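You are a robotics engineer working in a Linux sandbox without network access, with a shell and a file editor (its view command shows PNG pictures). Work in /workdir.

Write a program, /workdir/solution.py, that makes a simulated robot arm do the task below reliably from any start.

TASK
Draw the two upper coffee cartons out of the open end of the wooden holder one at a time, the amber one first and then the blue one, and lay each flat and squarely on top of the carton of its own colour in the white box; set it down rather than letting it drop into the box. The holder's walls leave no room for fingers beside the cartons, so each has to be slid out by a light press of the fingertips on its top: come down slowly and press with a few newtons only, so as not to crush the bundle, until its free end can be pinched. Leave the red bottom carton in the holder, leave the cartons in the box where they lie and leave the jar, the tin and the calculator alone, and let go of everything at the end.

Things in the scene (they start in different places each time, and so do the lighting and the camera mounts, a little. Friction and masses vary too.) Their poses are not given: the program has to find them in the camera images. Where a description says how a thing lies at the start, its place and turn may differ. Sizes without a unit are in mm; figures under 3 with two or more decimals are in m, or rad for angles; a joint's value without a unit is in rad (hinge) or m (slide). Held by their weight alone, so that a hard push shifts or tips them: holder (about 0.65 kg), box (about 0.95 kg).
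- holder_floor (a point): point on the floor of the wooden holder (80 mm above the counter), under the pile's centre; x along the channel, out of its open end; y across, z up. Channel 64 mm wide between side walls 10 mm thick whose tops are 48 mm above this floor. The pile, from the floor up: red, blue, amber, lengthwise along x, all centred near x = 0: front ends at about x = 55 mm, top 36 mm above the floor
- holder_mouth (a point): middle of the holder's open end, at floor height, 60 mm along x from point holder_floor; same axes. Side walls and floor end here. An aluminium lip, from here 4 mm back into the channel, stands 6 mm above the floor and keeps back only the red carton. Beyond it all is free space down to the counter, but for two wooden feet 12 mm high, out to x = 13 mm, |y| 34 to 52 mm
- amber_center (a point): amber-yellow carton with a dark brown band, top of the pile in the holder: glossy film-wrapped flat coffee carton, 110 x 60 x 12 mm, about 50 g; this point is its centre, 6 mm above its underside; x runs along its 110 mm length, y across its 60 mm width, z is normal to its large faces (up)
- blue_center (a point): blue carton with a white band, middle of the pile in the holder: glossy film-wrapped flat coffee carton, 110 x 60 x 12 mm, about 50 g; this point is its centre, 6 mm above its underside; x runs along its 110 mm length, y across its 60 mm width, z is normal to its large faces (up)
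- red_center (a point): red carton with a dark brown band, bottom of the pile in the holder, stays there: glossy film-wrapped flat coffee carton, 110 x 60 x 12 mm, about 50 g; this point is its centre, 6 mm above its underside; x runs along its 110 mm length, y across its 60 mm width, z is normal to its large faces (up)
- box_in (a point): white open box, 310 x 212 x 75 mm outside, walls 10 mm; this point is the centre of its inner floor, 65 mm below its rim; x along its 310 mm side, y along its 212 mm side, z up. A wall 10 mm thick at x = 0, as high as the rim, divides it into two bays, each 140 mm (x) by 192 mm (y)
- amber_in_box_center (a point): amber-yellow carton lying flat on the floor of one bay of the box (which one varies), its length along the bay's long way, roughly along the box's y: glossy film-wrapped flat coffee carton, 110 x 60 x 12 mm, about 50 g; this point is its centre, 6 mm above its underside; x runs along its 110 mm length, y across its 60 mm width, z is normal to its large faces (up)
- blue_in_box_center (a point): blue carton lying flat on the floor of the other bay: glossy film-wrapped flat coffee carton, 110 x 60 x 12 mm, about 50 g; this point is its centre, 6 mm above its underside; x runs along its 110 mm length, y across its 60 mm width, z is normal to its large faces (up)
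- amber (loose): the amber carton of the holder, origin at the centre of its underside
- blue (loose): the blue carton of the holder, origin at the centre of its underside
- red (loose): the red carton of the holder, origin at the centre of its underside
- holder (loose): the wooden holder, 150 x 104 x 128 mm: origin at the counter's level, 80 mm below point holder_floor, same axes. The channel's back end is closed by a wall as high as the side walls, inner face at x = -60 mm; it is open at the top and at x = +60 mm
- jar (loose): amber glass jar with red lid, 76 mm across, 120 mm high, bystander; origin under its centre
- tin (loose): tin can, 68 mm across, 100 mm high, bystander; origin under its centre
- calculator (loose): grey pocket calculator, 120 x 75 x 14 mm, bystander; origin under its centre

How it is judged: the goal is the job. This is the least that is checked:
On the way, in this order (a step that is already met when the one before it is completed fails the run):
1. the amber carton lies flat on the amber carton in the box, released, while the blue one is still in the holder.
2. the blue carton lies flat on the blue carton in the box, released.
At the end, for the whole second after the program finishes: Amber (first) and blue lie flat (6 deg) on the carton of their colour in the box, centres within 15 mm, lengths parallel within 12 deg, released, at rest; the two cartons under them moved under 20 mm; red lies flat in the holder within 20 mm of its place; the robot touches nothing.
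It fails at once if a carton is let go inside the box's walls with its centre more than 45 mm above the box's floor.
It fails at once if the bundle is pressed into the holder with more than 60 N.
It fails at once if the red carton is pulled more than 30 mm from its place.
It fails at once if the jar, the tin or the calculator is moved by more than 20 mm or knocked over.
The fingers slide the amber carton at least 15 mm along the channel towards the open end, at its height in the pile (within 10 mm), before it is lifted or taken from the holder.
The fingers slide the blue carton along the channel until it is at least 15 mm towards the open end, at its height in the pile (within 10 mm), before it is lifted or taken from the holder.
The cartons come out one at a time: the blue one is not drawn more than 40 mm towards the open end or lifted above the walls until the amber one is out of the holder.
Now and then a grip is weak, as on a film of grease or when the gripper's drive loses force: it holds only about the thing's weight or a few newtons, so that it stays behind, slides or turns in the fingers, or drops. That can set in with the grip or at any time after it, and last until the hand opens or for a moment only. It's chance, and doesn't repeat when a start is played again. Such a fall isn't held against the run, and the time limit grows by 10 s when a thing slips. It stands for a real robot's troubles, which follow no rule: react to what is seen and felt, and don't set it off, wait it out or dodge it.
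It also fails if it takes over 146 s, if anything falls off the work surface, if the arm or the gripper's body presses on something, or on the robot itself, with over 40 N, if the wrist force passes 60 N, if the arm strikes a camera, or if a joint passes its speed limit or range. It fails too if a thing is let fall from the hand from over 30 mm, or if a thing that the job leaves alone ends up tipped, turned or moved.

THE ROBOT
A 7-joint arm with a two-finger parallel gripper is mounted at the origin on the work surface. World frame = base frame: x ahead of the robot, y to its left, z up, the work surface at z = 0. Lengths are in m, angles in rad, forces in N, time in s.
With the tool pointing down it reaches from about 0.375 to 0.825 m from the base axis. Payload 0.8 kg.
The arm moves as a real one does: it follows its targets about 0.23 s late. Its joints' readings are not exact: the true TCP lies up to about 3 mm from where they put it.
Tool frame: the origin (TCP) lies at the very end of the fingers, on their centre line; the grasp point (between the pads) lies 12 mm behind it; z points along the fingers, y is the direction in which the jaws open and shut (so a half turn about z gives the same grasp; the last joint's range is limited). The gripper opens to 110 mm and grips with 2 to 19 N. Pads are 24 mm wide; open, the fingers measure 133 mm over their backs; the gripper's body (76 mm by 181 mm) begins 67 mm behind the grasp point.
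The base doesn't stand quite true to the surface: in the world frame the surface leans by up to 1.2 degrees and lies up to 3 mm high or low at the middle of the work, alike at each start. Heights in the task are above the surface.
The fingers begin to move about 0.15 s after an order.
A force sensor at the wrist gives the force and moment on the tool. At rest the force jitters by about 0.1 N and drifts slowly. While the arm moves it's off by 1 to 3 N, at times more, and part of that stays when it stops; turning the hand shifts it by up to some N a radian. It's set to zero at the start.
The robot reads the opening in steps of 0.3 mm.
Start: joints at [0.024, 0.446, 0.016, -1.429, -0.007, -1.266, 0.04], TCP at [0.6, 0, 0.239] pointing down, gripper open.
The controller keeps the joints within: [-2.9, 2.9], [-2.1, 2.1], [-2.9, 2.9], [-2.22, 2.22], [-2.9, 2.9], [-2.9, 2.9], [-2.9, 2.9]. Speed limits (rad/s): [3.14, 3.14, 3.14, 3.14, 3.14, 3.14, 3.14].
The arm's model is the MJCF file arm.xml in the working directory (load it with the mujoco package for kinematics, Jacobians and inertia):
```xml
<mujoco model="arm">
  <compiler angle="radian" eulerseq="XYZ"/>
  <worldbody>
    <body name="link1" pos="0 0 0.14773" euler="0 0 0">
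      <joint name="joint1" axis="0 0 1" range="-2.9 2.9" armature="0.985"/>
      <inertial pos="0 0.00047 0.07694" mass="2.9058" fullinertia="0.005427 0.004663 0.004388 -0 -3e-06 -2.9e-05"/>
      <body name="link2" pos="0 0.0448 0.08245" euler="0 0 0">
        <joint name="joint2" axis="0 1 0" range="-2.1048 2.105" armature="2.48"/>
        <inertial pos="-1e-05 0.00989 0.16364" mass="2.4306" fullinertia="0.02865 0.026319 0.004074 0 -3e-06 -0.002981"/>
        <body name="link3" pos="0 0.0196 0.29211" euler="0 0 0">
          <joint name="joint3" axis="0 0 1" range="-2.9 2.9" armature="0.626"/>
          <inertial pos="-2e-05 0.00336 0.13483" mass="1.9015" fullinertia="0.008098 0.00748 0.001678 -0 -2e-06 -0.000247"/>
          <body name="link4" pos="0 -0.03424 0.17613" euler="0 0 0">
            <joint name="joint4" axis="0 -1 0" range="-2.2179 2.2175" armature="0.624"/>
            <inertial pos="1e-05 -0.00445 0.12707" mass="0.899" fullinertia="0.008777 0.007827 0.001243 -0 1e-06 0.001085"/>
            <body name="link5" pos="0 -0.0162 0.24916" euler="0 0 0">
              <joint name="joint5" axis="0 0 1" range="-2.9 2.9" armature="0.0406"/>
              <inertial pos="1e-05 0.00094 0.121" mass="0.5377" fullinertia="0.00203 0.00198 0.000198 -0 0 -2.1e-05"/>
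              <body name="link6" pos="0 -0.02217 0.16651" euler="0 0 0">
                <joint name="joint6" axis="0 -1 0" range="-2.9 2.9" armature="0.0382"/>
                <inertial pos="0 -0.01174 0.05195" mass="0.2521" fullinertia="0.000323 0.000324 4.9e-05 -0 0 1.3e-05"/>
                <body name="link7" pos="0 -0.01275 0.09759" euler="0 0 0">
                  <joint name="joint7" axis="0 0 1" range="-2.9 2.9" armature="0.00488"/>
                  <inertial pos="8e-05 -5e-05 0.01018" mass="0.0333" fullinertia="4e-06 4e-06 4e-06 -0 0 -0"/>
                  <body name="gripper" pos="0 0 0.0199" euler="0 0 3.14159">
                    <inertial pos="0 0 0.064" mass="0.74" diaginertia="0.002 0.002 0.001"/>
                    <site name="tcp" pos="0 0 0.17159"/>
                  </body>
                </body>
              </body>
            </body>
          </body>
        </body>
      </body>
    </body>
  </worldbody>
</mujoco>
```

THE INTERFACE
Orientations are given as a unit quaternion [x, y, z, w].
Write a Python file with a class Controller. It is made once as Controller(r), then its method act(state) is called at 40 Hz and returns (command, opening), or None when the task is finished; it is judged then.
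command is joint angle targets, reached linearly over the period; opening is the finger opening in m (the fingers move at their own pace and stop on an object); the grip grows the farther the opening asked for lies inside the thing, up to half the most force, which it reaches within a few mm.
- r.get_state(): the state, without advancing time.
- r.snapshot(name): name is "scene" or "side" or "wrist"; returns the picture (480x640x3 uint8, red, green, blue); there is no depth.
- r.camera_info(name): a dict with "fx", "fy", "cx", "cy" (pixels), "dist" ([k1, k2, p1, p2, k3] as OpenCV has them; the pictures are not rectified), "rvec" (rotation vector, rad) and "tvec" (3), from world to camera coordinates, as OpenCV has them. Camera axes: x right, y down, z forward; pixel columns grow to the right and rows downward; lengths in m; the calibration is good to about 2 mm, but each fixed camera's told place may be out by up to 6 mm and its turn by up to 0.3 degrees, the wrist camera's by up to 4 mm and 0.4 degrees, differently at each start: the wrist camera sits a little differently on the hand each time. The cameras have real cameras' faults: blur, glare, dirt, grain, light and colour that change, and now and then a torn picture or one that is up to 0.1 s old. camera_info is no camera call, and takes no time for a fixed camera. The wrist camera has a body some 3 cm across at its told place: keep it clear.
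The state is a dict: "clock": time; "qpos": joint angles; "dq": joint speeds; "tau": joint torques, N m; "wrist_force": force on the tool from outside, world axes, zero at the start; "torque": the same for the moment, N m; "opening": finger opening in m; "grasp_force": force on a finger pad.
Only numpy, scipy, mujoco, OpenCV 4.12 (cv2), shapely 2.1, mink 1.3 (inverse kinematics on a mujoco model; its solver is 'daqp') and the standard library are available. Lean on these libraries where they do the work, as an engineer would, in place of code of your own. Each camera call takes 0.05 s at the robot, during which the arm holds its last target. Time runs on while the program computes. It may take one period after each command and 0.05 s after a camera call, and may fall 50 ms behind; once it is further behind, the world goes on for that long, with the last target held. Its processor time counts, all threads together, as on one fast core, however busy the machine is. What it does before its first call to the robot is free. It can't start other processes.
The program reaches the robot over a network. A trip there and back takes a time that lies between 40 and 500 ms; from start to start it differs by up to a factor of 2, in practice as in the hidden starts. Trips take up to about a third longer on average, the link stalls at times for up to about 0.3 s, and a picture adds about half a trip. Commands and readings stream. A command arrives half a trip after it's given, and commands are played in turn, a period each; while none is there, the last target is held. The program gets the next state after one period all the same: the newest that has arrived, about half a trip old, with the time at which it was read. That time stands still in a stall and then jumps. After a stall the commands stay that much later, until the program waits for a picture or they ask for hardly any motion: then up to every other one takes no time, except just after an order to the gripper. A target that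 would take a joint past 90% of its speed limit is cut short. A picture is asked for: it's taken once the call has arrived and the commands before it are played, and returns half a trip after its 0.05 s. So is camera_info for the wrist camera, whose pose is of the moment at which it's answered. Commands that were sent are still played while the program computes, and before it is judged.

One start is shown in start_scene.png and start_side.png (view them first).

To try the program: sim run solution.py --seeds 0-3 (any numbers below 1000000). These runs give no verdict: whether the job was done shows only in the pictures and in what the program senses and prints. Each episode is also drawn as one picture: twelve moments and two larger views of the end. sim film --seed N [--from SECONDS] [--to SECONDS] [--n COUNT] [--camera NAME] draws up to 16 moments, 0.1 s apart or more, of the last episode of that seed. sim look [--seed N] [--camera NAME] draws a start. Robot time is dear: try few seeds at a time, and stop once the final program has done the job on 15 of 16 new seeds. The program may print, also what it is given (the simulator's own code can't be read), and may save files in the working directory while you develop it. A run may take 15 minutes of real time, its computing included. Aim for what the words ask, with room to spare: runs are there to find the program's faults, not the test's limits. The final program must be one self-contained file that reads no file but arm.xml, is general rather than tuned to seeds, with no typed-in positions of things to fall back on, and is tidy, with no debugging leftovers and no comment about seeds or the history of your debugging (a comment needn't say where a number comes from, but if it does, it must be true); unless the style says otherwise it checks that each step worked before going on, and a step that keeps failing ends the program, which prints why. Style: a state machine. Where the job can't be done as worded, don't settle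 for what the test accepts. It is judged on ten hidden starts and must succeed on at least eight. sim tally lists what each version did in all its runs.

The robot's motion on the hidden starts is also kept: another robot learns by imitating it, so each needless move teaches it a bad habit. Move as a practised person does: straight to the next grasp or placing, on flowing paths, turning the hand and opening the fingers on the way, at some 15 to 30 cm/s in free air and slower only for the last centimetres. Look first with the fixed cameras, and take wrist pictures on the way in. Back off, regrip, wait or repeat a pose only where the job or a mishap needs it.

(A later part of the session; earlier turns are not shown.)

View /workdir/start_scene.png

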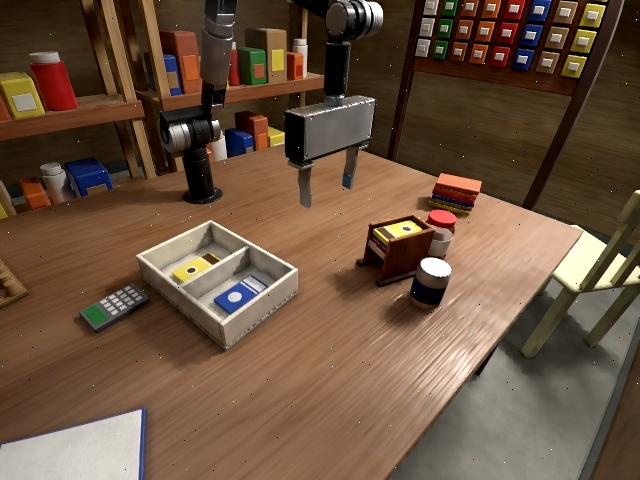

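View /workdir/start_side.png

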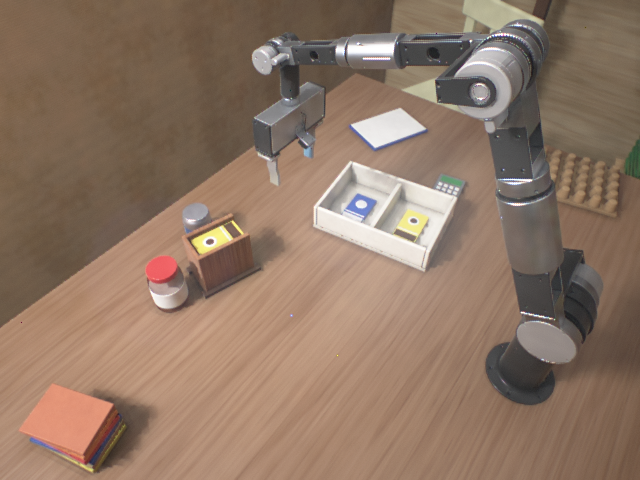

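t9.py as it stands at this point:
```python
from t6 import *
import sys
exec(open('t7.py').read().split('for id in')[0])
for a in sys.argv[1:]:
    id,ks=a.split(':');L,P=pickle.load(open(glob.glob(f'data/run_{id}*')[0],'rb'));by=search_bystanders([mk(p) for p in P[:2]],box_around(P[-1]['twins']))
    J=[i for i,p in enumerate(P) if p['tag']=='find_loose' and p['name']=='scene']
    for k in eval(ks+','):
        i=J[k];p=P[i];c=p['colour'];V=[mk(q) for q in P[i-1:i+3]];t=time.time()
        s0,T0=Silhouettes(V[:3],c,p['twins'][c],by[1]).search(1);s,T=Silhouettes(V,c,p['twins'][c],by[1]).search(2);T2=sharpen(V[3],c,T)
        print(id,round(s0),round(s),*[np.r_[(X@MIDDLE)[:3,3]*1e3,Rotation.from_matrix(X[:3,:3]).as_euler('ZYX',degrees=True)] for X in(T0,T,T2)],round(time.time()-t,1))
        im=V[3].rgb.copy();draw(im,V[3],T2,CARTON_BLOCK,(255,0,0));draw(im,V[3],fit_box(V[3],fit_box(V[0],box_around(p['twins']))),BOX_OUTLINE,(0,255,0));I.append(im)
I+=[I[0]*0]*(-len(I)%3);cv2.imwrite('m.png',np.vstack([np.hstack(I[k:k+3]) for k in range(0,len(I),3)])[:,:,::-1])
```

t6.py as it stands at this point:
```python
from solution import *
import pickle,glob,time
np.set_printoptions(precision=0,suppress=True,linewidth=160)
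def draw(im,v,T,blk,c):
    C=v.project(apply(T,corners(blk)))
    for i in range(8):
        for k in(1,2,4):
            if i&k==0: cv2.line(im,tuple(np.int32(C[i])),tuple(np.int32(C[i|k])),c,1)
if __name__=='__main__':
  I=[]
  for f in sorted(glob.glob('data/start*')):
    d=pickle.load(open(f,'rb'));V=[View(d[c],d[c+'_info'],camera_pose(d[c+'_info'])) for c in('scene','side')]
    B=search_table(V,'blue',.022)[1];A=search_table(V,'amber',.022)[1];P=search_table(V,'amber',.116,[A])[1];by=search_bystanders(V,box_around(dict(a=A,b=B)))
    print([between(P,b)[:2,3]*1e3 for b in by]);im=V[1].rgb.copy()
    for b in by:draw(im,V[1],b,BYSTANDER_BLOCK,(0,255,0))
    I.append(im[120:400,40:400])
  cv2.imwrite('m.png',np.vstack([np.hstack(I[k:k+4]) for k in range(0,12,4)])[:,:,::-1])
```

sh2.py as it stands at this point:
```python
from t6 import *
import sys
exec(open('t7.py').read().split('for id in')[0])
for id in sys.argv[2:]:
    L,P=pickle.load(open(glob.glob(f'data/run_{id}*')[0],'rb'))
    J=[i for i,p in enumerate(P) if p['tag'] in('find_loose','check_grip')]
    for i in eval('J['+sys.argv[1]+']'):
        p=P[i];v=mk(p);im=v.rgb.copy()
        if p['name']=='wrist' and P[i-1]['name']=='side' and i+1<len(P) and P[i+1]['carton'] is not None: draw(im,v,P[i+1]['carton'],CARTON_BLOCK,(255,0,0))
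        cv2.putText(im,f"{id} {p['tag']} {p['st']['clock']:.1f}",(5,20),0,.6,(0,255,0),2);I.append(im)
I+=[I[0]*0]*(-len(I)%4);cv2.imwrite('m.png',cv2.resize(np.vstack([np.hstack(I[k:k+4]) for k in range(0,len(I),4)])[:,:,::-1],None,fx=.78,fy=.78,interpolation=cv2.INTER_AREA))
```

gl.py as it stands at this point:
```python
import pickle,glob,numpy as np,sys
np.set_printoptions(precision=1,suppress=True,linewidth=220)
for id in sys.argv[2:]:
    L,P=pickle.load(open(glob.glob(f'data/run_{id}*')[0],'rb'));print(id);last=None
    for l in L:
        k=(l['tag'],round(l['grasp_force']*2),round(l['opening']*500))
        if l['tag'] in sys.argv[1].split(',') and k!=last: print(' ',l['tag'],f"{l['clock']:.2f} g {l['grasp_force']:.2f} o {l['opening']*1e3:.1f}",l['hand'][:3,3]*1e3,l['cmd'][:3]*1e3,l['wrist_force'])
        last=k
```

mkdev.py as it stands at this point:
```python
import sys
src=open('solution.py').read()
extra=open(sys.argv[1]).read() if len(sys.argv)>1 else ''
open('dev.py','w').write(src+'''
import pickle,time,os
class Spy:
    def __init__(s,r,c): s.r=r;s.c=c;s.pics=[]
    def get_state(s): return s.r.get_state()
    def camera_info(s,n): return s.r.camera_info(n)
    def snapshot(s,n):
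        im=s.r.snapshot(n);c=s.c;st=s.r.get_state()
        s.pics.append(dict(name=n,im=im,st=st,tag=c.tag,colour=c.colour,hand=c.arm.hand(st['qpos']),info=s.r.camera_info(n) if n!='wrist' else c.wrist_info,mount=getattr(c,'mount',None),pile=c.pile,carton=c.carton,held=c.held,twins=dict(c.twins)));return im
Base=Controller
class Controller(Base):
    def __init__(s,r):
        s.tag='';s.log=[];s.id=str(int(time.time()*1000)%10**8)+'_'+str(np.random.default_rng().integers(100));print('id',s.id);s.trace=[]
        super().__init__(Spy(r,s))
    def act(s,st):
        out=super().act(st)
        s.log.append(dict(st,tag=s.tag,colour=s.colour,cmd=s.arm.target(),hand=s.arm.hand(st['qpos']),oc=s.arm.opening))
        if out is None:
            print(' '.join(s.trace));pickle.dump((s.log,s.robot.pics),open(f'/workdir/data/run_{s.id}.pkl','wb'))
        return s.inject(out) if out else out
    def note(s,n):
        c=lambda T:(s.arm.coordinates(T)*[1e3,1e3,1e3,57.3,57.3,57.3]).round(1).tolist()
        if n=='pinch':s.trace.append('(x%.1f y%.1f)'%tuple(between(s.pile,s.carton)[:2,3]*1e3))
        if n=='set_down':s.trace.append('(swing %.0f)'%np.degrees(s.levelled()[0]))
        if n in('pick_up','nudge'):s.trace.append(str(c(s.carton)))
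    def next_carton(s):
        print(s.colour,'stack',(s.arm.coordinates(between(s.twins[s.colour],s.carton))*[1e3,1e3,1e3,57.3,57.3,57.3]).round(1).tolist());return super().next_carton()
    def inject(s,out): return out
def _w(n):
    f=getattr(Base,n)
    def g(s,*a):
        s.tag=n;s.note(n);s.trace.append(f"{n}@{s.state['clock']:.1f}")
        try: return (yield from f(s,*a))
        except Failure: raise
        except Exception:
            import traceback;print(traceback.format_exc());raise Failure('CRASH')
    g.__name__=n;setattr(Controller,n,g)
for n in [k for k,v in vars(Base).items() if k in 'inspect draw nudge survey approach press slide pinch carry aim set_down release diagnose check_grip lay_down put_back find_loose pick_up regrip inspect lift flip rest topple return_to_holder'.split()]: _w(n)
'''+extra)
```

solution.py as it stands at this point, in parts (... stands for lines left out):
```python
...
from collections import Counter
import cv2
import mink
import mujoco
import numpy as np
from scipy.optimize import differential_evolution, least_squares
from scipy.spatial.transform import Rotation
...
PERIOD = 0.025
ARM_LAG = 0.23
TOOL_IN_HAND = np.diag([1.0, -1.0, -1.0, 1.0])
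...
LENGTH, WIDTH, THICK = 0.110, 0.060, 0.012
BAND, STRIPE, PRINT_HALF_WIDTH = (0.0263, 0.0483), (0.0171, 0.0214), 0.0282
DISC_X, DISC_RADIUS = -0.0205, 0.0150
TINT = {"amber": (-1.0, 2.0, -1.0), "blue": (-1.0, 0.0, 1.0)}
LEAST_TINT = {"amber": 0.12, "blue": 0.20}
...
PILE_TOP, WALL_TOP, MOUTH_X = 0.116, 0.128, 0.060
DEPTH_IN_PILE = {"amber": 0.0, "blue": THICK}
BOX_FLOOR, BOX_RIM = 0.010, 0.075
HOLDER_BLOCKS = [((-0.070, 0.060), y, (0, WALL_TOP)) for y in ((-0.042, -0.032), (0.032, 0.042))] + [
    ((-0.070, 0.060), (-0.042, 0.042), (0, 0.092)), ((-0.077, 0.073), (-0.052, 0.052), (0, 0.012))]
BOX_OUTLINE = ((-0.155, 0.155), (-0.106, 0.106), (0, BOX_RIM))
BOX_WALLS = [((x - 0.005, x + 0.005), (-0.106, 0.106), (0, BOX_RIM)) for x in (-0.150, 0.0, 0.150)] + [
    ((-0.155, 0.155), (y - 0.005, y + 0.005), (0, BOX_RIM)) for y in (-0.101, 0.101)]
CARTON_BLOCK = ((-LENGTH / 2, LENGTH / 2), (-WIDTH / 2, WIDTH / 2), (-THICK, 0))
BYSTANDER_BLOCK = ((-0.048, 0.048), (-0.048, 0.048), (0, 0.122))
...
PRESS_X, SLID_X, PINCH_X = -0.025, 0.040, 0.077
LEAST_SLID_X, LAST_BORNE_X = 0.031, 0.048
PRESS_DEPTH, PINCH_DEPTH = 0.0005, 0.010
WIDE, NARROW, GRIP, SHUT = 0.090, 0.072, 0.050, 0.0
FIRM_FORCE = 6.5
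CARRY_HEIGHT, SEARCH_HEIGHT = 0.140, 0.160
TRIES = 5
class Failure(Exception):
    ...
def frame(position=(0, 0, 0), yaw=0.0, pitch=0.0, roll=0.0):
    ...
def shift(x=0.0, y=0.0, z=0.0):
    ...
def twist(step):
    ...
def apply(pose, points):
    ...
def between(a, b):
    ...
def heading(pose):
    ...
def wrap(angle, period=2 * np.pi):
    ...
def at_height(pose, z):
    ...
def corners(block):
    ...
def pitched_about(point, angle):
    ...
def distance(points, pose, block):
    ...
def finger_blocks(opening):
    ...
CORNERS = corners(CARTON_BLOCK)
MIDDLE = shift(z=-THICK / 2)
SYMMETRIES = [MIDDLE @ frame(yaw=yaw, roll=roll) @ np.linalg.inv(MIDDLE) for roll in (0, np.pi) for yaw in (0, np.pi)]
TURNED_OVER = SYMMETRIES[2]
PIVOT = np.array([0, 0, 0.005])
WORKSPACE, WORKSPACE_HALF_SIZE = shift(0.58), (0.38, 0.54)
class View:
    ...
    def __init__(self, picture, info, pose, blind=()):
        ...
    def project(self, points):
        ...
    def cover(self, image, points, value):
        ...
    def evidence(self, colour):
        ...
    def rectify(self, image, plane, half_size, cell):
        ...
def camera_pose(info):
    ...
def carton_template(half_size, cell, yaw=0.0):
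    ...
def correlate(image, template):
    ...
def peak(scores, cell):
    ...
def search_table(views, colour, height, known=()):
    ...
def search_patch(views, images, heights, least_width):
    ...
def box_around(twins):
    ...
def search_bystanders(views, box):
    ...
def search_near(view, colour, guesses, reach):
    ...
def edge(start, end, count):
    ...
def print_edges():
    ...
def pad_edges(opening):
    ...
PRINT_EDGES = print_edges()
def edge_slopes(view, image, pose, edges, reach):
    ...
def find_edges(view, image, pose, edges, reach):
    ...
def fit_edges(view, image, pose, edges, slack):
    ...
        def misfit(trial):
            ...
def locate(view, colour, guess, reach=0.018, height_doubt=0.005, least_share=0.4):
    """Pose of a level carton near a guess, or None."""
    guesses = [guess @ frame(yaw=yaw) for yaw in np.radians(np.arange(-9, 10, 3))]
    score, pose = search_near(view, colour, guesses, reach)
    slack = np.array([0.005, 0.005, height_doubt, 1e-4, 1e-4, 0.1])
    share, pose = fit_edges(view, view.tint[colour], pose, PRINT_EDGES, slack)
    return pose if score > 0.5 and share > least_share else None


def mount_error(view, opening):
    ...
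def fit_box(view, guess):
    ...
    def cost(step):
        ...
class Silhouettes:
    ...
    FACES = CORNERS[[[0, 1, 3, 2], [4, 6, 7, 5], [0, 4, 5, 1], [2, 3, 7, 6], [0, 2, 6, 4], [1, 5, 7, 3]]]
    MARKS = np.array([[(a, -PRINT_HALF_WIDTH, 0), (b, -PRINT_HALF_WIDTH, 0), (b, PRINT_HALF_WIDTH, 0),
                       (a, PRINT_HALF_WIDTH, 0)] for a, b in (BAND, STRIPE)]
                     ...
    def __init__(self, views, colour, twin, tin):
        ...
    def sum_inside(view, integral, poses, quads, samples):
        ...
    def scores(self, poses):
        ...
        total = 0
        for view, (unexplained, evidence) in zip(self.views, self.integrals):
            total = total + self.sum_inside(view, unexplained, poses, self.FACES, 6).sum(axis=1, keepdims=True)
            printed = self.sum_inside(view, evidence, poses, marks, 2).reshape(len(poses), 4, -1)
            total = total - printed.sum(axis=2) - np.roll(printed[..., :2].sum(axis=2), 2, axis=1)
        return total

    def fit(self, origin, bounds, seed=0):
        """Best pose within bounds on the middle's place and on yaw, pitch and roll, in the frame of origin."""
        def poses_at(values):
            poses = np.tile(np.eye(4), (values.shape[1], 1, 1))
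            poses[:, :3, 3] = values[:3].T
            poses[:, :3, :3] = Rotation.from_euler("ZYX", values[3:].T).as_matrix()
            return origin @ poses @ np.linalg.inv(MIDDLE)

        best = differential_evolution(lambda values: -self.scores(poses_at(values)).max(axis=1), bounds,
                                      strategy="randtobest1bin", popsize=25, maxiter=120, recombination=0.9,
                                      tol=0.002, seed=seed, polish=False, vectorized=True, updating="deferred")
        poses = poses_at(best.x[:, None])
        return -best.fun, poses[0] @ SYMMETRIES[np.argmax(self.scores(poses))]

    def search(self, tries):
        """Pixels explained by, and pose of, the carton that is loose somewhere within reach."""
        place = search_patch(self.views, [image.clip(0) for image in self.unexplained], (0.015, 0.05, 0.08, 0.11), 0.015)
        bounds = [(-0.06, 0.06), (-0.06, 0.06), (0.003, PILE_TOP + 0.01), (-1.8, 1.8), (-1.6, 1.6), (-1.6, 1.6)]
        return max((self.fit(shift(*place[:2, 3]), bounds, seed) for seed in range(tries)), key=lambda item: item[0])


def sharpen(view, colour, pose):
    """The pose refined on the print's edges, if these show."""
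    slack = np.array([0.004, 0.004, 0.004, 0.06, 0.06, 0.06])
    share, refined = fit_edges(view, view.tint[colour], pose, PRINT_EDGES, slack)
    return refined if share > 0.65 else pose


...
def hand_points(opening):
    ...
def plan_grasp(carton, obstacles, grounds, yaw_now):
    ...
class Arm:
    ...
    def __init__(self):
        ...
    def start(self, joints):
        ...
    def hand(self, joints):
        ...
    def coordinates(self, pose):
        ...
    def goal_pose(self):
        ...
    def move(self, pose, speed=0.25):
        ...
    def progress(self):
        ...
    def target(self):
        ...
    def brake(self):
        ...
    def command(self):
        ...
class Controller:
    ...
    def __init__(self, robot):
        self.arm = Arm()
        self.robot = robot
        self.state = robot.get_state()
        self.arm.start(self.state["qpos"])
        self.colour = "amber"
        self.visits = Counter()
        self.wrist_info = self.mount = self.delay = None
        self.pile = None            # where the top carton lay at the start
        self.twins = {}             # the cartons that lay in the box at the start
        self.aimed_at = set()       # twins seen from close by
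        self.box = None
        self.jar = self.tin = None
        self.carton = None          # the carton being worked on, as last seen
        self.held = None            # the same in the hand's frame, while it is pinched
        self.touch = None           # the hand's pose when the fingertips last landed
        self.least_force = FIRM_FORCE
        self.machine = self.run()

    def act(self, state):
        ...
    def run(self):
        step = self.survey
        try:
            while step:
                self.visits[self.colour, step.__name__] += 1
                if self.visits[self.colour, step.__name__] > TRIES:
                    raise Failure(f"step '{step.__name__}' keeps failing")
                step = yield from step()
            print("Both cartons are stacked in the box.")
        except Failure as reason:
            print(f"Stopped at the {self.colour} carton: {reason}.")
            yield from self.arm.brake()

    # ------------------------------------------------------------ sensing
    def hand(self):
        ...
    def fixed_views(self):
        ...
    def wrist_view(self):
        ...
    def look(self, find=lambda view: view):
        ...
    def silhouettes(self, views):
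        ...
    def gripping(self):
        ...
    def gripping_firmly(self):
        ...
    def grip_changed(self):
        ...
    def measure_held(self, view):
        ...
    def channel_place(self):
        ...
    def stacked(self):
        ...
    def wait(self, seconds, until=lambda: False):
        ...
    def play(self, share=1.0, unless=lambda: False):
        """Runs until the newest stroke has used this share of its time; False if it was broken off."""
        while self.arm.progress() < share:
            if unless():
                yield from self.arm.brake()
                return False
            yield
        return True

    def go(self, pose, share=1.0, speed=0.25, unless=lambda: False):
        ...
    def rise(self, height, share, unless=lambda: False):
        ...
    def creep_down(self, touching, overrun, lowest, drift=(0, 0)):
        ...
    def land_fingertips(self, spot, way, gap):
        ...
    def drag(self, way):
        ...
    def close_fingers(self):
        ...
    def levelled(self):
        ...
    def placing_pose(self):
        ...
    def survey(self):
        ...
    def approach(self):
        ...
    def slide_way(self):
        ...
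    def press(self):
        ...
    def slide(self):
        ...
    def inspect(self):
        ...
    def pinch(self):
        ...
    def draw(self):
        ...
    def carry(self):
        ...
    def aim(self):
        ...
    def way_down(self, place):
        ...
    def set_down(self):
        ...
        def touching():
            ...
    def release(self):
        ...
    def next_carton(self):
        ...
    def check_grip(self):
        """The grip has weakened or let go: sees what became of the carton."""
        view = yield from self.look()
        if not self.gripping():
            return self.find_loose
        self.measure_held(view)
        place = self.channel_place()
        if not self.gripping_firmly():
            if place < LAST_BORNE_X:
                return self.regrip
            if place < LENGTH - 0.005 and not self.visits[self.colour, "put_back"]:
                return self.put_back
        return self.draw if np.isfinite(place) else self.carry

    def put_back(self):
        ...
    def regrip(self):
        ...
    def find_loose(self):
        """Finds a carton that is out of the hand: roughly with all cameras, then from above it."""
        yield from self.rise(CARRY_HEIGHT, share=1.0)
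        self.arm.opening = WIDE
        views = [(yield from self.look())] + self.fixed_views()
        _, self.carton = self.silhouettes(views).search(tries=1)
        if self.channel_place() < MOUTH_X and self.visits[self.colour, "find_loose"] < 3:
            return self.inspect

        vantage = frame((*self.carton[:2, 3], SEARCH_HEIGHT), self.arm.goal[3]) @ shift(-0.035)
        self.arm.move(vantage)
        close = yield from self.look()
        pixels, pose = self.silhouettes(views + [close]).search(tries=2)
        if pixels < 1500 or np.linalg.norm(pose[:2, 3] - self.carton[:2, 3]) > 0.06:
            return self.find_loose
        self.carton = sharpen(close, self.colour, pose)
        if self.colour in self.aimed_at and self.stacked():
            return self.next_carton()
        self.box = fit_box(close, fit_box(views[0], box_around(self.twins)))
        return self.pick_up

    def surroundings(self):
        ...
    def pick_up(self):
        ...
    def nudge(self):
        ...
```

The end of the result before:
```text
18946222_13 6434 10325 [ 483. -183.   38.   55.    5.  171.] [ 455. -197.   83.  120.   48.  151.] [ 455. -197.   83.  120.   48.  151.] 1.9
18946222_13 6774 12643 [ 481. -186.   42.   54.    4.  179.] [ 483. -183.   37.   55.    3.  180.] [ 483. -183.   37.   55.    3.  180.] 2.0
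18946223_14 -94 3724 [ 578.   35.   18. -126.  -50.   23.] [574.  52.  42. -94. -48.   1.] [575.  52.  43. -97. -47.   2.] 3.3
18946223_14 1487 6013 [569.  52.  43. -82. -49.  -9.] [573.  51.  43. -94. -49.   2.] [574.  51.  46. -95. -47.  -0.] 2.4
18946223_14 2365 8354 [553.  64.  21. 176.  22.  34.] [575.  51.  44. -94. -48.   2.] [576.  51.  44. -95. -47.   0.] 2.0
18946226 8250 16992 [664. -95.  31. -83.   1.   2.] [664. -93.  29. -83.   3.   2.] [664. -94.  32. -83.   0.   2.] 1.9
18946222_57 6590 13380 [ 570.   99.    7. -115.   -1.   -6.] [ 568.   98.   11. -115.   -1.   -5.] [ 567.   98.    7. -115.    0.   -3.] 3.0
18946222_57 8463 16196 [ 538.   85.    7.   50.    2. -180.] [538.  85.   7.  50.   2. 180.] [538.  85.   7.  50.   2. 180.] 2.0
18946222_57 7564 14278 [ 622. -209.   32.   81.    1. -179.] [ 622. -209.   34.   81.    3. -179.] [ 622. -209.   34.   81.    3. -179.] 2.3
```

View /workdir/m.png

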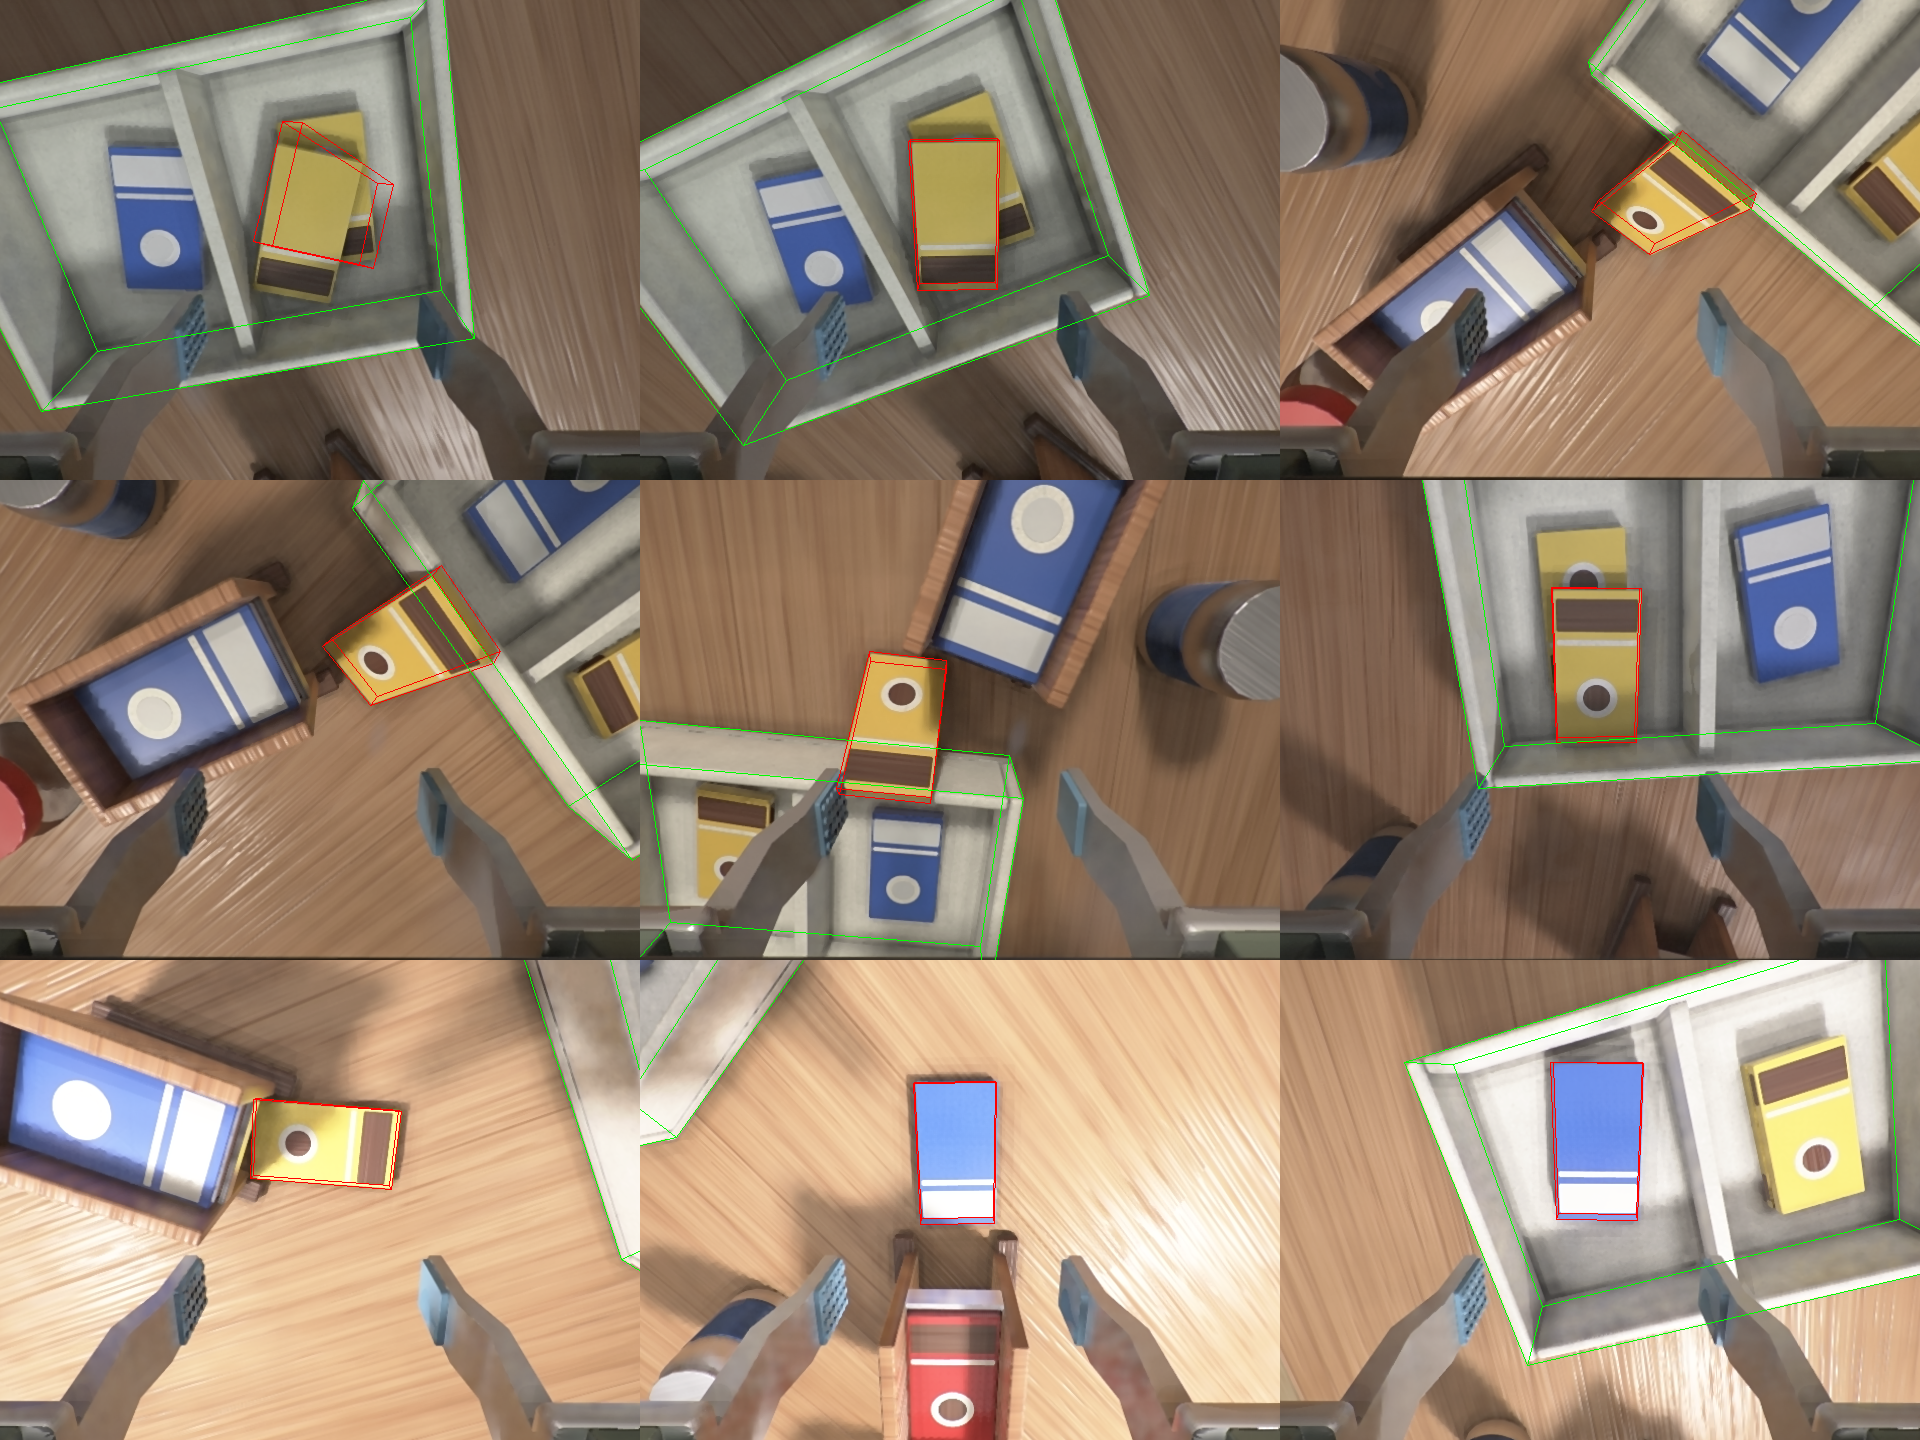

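```bash
cd /workdir; python - <<'E'
s=open('solution.py').read()
def rep(a,b):
    global s
    assert a in s,a
    s=s.replace(a,b)
a=s.index("    def search(self, tries):");b=s.index("def sharpen")
s=s[:a]+'''    def search(self, hint=None):
        """Pixels explained by, and pose of, the carton that is loose somewhere within reach."""
        place = search_patch(self.views, [image.clip(0) for image in self.unexplained], (0.015, 0.05, 0.08, 0.11), 0.015)
        around = [(-0.06, 0.06), (-0.06, 0.06), (0.003, PILE_TOP + 0.01), (-1.8, 1.8)]
        found = [self.fit(at_height(place, 0), around + [(-tilt, tilt)] * 2) for tilt in (0.35, 1.6)]
        if hint is not None:
            found.append(self.fit(hint @ MIDDLE, [(-0.02, 0.02)] * 3 + [(-0.4, 0.4)] * 3))
        return max(found, key=lambda item: item[0])


'''+s[b:]
rep("def fit(self, origin, bounds, seed=0):","def fit(self, origin, bounds):");rep("tol=0.002, seed=seed","tol=0.002, seed=0")
rep(".search(tries=1)",".search()");rep(".search(tries=2)",".search(hint=self.carton)")
rep("np.arange(-9, 10, 3)","np.arange(-15, 16, 3)")
rep('''                step = yield from step()
''','''                self.previous, step = step, (yield from step())
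''')
rep("        self.visits = Counter()\n","        self.visits = Counter()\n        self.previous = None\n")
rep('''        return self.draw if np.isfinite(place) else self.carry
''','''        if np.isfinite(place):
            return self.draw
        return self.set_down if self.previous == self.set_down else self.carry
''')
rep('''            yield from self.arm.brake()
            return self.check_grip
        return self.release''','''            yield from self.arm.brake()
            return self.carry
        return self.release''')
open('solution.py','w').write(s)
s=open('mkdev.py').read()
s=s.replace("        if out is None:\n","        if out is None:\n            s.tag='end';s.fixed_views()\n")
open('mkdev.py','w').write(s)
E
sed -i 's/\.search(1)/.search()/; s/\.search(2)/.search(T0)/' t9.py; python t9.py 18946222_13:0,1 18946223_14:0,1,2 | cut -c1-200
python mkdev.py inj3.py; sim run dev.py --seeds 20-21 | tee out.txt;  sim run dev.py --seeds 24-25 | tee -a out.txt
```

```text
18946222_13 6435 12246 [ 482. -183.   38.   55.    5.  171.] [ 483. -183.   42.   54.    8.  172.] [ 483. -183.   42.   54.    8.  172.] 2.9
18946222_13 6774 12643 [ 481. -186.   42.   54.    4.  179.] [ 483. -183.   37.   55.    3.  180.] [ 483. -183.   37.   55.    3.  180.] 3.2
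18946223_14 -94 3724 [ 578.   35.   18. -126.  -50.   23.] [574.  52.  42. -94. -48.   1.] [575.  52.  43. -97. -47.   2.] 5.7
18946223_14 1487 6013 [569.  52.  43. -82. -49.  -9.] [573.  51.  43. -94. -49.   2.] [574.  51.  46. -95. -47.  -0.] 4.0
18946223_14 2365 8354 [553.  64.  21. 176.  22.  34.] [575.  51.  44. -94. -48.   2.] [576.  51.  44. -95. -47.   0.] 4.0
seed 20: ran (76.12 s, 7.92 s of it while the program computed)
  peaks (forces smoothed over 0.04 s; joint_speed as a share of its limit): {'wrist_N': 11.24, 'joint_speed': 0.71}
  printed:
    id 19212356_18
    inject amber 62
    amber stack [3.7, -1.5, 9.3, 0.8, 0.0, 0.0]
    inject blue 44
    blue stack [-0.1, -0.6, 13.2, 0.1, 0.0, 0.0]
    Both cartons are stacked in the box.
    survey@0.0 approach@2.4 press@4.7 slide@6.6 inspect@7.8 (x40.5 y0.7) pinch@9.6 draw@11.2 carry@11.9 aim@13.2 find_loose@14.2 [501.1, 8.0, 7.0, 92.4, 6.1, -171.7] pick_up@19.2 find_loose@26.0 [498.3, 8.9, 5.5, 90.2, 2.1, 178.5] pick_up@30.6 carry@36.5 aim@37.5 (swing -1) set_down@38.4 release@40.7 approach@42.5 press@45.5 slide@47.6 inspect@48.8 (x42.1 y-2.4) pinch@50.6 draw@52.3 carry@53.0 check_grip@54.1 find_loose@55.1 [589.1, -35.7, 15.7, -92.4, -0.9, -2.5] pick_up@60.6 carry@66.8 aim@67.6 (swing -0) set_down@68.6 release@71.4
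seed 21: ran (58.14 s, 5.13 s of it while the program computed)
  peaks (forces smoothed over 0.04 s; joint_speed as a share of its limit): {'wrist_N': 5.68, 'joint_speed': 0.72}
  printed:
    id 19212357_59
    inject amber 35
    amber stack [0.9, -0.7, 13.9, -180.0, -0.0, 0.0]
    inject blue 55
    blue stack [-0.1, -0.7, 13.8, -179.9, -0.0, -0.0]
    Both cartons are stacked in the box.
    survey@0.0 approach@1.8 press@4.4 slide@7.7 inspect@8.9 (x41.1 y-0.3) pinch@10.5 draw@11.9 carry@12.7 check_grip@13.4 find_loose@14.2 [610.6, 49.9, 95.3, -109.2, 6.4, 3.1] pick_up@18.4 carry@24.2 aim@25.3 (swing 5) set_down@26.1 release@28.2 approach@29.9 press@32.6 slide@34.4 inspect@35.5 (x41.1 y-1.0) pinch@37.2 draw@38.7 carry@39.5 aim@40.3 find_loose@41.2 [565.8, -64.7, 37.6, -93.2, -0.4, -1.9] pick_up@44.8 carry@49.9 aim@50.5 (swing -0) set_down@51.3 release@54.0
seed 20 drawn, picture: /workdir/pics/film_30_20.png
seed 21 drawn, picture: /workdir/pics/film_30_21.png
2 run
seed 24: ran (65.08 s, 5.73 s of it while the program computed)
  peaks (forces smoothed over 0.04 s; joint_speed as a share of its limit): {'wrist_N': 10.18, 'joint_speed': 0.78}
  printed:
    id 19319183_18
    inject amber 50
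    amber stack [-1.0, -0.8, 12.3, -179.7, 0.0, 0.0]
    inject blue 38
    blue stack [-0.3, -1.2, 12.0, -179.8, -0.0, 0.0]
    Both cartons are stacked in the box.
    survey@0.0 approach@2.0 press@4.5 slide@7.3 inspect@8.5 (x40.6 y-0.8) pinch@10.1 draw@11.6 carry@12.3 check_grip@13.4 find_loose@14.3 [610.5, 122.1, 14.3, -102.8, 1.8, -0.6] pick_up@19.0 carry@24.9 aim@26.5 (swing -14) set_down@27.3 release@31.2 approach@32.9 press@36.6 slide@38.3 inspect@39.5 (x40.9 y1.2) pinch@41.1 draw@42.7 carry@43.5 check_grip@44.3 find_loose@45.1 [609.0, 148.8, 13.8, -104.3, -3.1, 0.0] pick_up@49.6 carry@55.5 aim@57.4 (swing -1) set_down@58.2 release@60.9
seed 25: ran (64.44 s, 6.38 s of it while the program computed)
  peaks (forces smoothed over 0.04 s; joint_speed as a share of its limit): {'wrist_N': 13.12, 'joint_speed': 0.72}
  printed:
    id 19319186_16
    inject amber 42
    amber stack [-0.9, -1.4, 13.9, -179.8, -0.0, -0.0]
    inject blue 34
    blue stack [-0.3, -1.0, 13.3, -179.3, 0.0, 0.0]
    Both cartons are stacked in the box.
    survey@0.0 approach@2.0 press@4.5 slide@8.1 inspect@9.3 (x38.5 y0.3) pinch@11.0 draw@12.4 carry@13.2 check_grip@14.1 find_loose@14.9 [431.9, -35.5, 18.3, -111.3, 0.1, 2.8] pick_up@19.9 carry@25.6 aim@26.7 (swing 1) set_down@27.5 release@30.3 approach@32.0 press@34.9 slide@37.1 inspect@38.4 (x37.9 y1.0) pinch@40.0 draw@41.6 carry@42.4 check_grip@43.1 find_loose@43.9 [449.1, -11.6, 16.7, -98.3, -0.9, -1.1] pick_up@48.7 carry@54.5 aim@55.6 (swing -26) set_down@56.4 release@60.2
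seed 24 drawn, picture: /workdir/pics/film_32_24.png
seed 25 drawn, picture: /workdir/pics/film_32_25.png
2 run
```

```bash
cd /workdir; cat > endv.py <<'E'
from t6 import *
import sys,re
exec(open('t7.py').read().split('for id in')[0])
ids=re.findall(r'seed (\d+): .*\n.*\n.*\n +id (\S+)',open(sys.argv[1]).read())
for seed,id in ids:
    L,P=pickle.load(open(f'data/run_{id}.pkl','rb'));A=[mk(p) for p in P[:2]];B=[mk(p) for p in P[-2:]];p=P[-1];by=search_bystanders(A,box_around(p['twins']))
    out=[]
    for n,T,w in(('holder',p['pile']@shift(-.04,0,-.085),22),('box',box_around(p['twins'])@shift(z=.05),0),('jar',by[0]@shift(z=.07),26),('tin',by[1]@shift(z=.06),24)):
        pts=[T[:3,3]] if w else [c for c in apply(T,[(-.155,-.106,0),(.155,-.106,0),(-.155,.106,0),(.155,.106,0)])];w=w or 14;r=[]
        for c in pts:
            x,y=A[1].project(c).astype(int);a,b=[cv2.cvtColor(v[1].rgb,cv2.COLOR_RGB2GRAY)[y-w:y+w,x-w:x+w].astype(np.float32) for v in(A,B)]
            try: cc,W=cv2.findTransformECC(a,b,np.eye(2,3,dtype=np.float32),cv2.MOTION_TRANSLATION);r.append((cc,np.hypot(*W[:,2])*2.1))
            except Exception: r.append((0,99))
        cc,dd=max(r);out.append(f'{n} {dd:.1f}mm({cc:.2f})')
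    F=[2*l['grasp_force'] for l in L if l['tag'] in('press','slide','inspect') and l['opening']<.01]
    print(seed,*out,'press max %.1f'%max(F))
    W=[q for q in P if q['name']=='wrist'][-1];im=np.hstack([cv2.resize(P[-1]['im'][90:400,100:513],(640,480)),W['im']]);cv2.putText(im,seed,(5,40),0,1.3,(0,255,0),3);I.append(im)
I+=[I[0]*0]*(-len(I)%2);cv2.imwrite('m.png',cv2.resize(np.vstack([np.hstack(I[k:k+2]) for k in range(0,len(I),2)])[:,:,::-1],None,fx=.75,fy=.75,interpolation=cv2.INTER_AREA))
E
python endv.py out.txt; cp m.png a.png; python sh2.py 0:8 19212356_18; cp m.png b.png;  python sh2.py 0:4 19212357; python -c "
import cv2,numpy as np
cv2.imwrite('m.png',np.vstack([cv2.imread('b.png'),cv2.imread('m.png')]))"; python gl.py pick_up 19212356_18 | head -30
```

View /workdir/a.png

View /workdir/m.png

```text
20 holder 8.5mm(0.90) box 2.0mm(1.00) jar 0.1mm(1.00) tin 0.2mm(1.00) press max 9.8
21 holder 6.6mm(0.78) box 0.1mm(1.00) jar 0.1mm(1.00) tin 9.7mm(0.44) press max 6.9
24 holder 6.9mm(0.68) box 0.2mm(1.00) jar 0.3mm(0.99) tin 0.3mm(0.99) press max 5.8
25 holder 3.9mm(0.80) box 0.1mm(1.00) jar 0.1mm(1.00) tin 0.6mm(0.97) press max 7.0
19212356_18
  pick_up 18.57 g 0.00 o 90.0 [502.4  25.2 158.5] [509.7  43.  160. ] [ 4.6 -2.2  0.2]
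  pick_up 21.10 g 0.00 o 86.8 [509.6  43.  159.9] [521.1 -20.7 140. ] [ 5.1 -3.3  0.3]
  pick_up 21.15 g 0.00 o 82.7 [509.7  42.3 159.6] [521.1 -20.7 139.9] [ 4.6 -2.8  0.3]
  pick_up 21.20 g 0.00 o 81.0 [510.1  39.8 159. ] [521.1 -20.7 139.4] [ 3.8 -2.8  0.1]
  pick_up 23.84 g 0.00 o 78.5 [502.6 -21.7  12.3] [502.6 -21.2  12.1] [ 5.2 -2.7 -0.6]
  pick_up 23.88 g 0.00 o 75.1 [502.6 -21.7  12.3] [502.6 -21.2  12.1] [ 5.1 -2.7 -0.6]
  pick_up 23.90 g 0.00 o 72.3 [502.6 -21.7  12.3] [502.6 -21.2  12.1] [ 5.  -2.6 -0.7]
  pick_up 23.93 g 0.00 o 69.2 [502.6 -21.7  12.3] [502.6 -21.2  12.1] [ 5.  -2.7 -0.7]
  pick_up 23.94 g 0.00 o 66.8 [502.6 -21.7  12.3] [502.6 -21.2  12.1] [ 4.9 -2.6 -0.7]
  pick_up 23.98 g 0.00 o 62.3 [502.6 -21.7  12.2] [502.6 -21.2  12.1] [ 4.9 -2.7 -0.8]
  pick_up 24.00 g 0.08 o 58.8 [502.6 -21.7  12.2] [502.6 -21.2  12.1] [ 4.8 -2.6 -0.8]
  pick_up 24.02 g 0.04 o 55.4 [502.6 -21.7  12.2] [502.6 -21.2  12.1] [ 5.1 -2.7 -0.7]
  pick_up 24.05 g 0.02 o 53.3 [502.6 -21.7  12.2] [502.6 -21.2  12.1] [ 5.1 -2.7 -0.7]
  pick_up 24.07 g 0.03 o 51.9 [502.6 -21.7  12.2] [502.6 -21.2  12.1] [ 5.2 -2.7 -0.9]
  pick_up 24.12 g 0.04 o 50.5 [502.6 -21.7  12.2] [502.6 -21.2  12.1] [ 5.  -2.6 -0.9]
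  pick_up 25.15 g 0.00 o 52.2 [502.6 -21.2  12.2] [504.5 -21.1  25.1] [ 4.9 -2.6 -0.8]
  pick_up 25.18 g 0.00 o 54.7 [502.6 -21.2  12.2] [504.9 -21.1  28. ] [ 4.7 -2.6 -0.7]
  pick_up 25.19 g 0.00 o 56.7 [502.6 -21.2  12.2] [505.3 -21.1  31.2] [ 4.9 -2.5 -0.8]
  pick_up 25.23 g 0.00 o 60.9 [502.6 -21.1  12.2] [505.8 -21.1  34.6] [ 4.9 -2.5 -0.7]
  pick_up 25.24 g 0.00 o 63.0 [502.6 -21.2  12.2] [506.4 -21.1  38.4] [ 4.7 -2.5 -0.7]
  pick_up 25.27 g 0.00 o 67.8 [502.6 -21.1  12.2] [507.  -21.1  42.4] [ 4.9 -2.6 -0.5]
  pick_up 25.30 g 0.00 o 71.3 [502.6 -21.2  12.2] [507.6 -21.1  46.6] [ 4.9 -2.5 -0.6]
  pick_up 25.32 g 0.00 o 74.4 [502.6 -21.2  12.2] [508.2 -21.   51. ] [ 4.9 -2.5 -0.8]
  pick_up 25.35 g 0.00 o 76.8 [502.6 -21.2  12.2] [508.9 -21.   55.6] [ 4.8 -2.5 -0.6]
  pick_up 25.38 g 0.00 o 78.2 [502.6 -21.2  12.2] [509.6 -21.   60.3] [ 4.9 -2.5 -0.6]
  pick_up 25.43 g 0.00 o 79.2 [502.6 -21.2  12.2] [511. -21.  70.] [ 4.8 -2.5 -0.8]
  pick_up 30.02 g 0.00 o 90.0 [506.6  24.7 156.2] [497.9  43.5 160. ] [ 4.7 -2.7  0.5]
  pick_up 32.77 g 0.00 o 88.9 [498.   43.6 160. ] [498.2 -20.6 140.1] [ 4.5 -2.9 -0.2]
  pick_up 32.82 g 0.00 o 85.1 [498.1  43.6 159.9] [498.2 -20.9 140. ] [ 4.5 -2.3 -0.3]
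```

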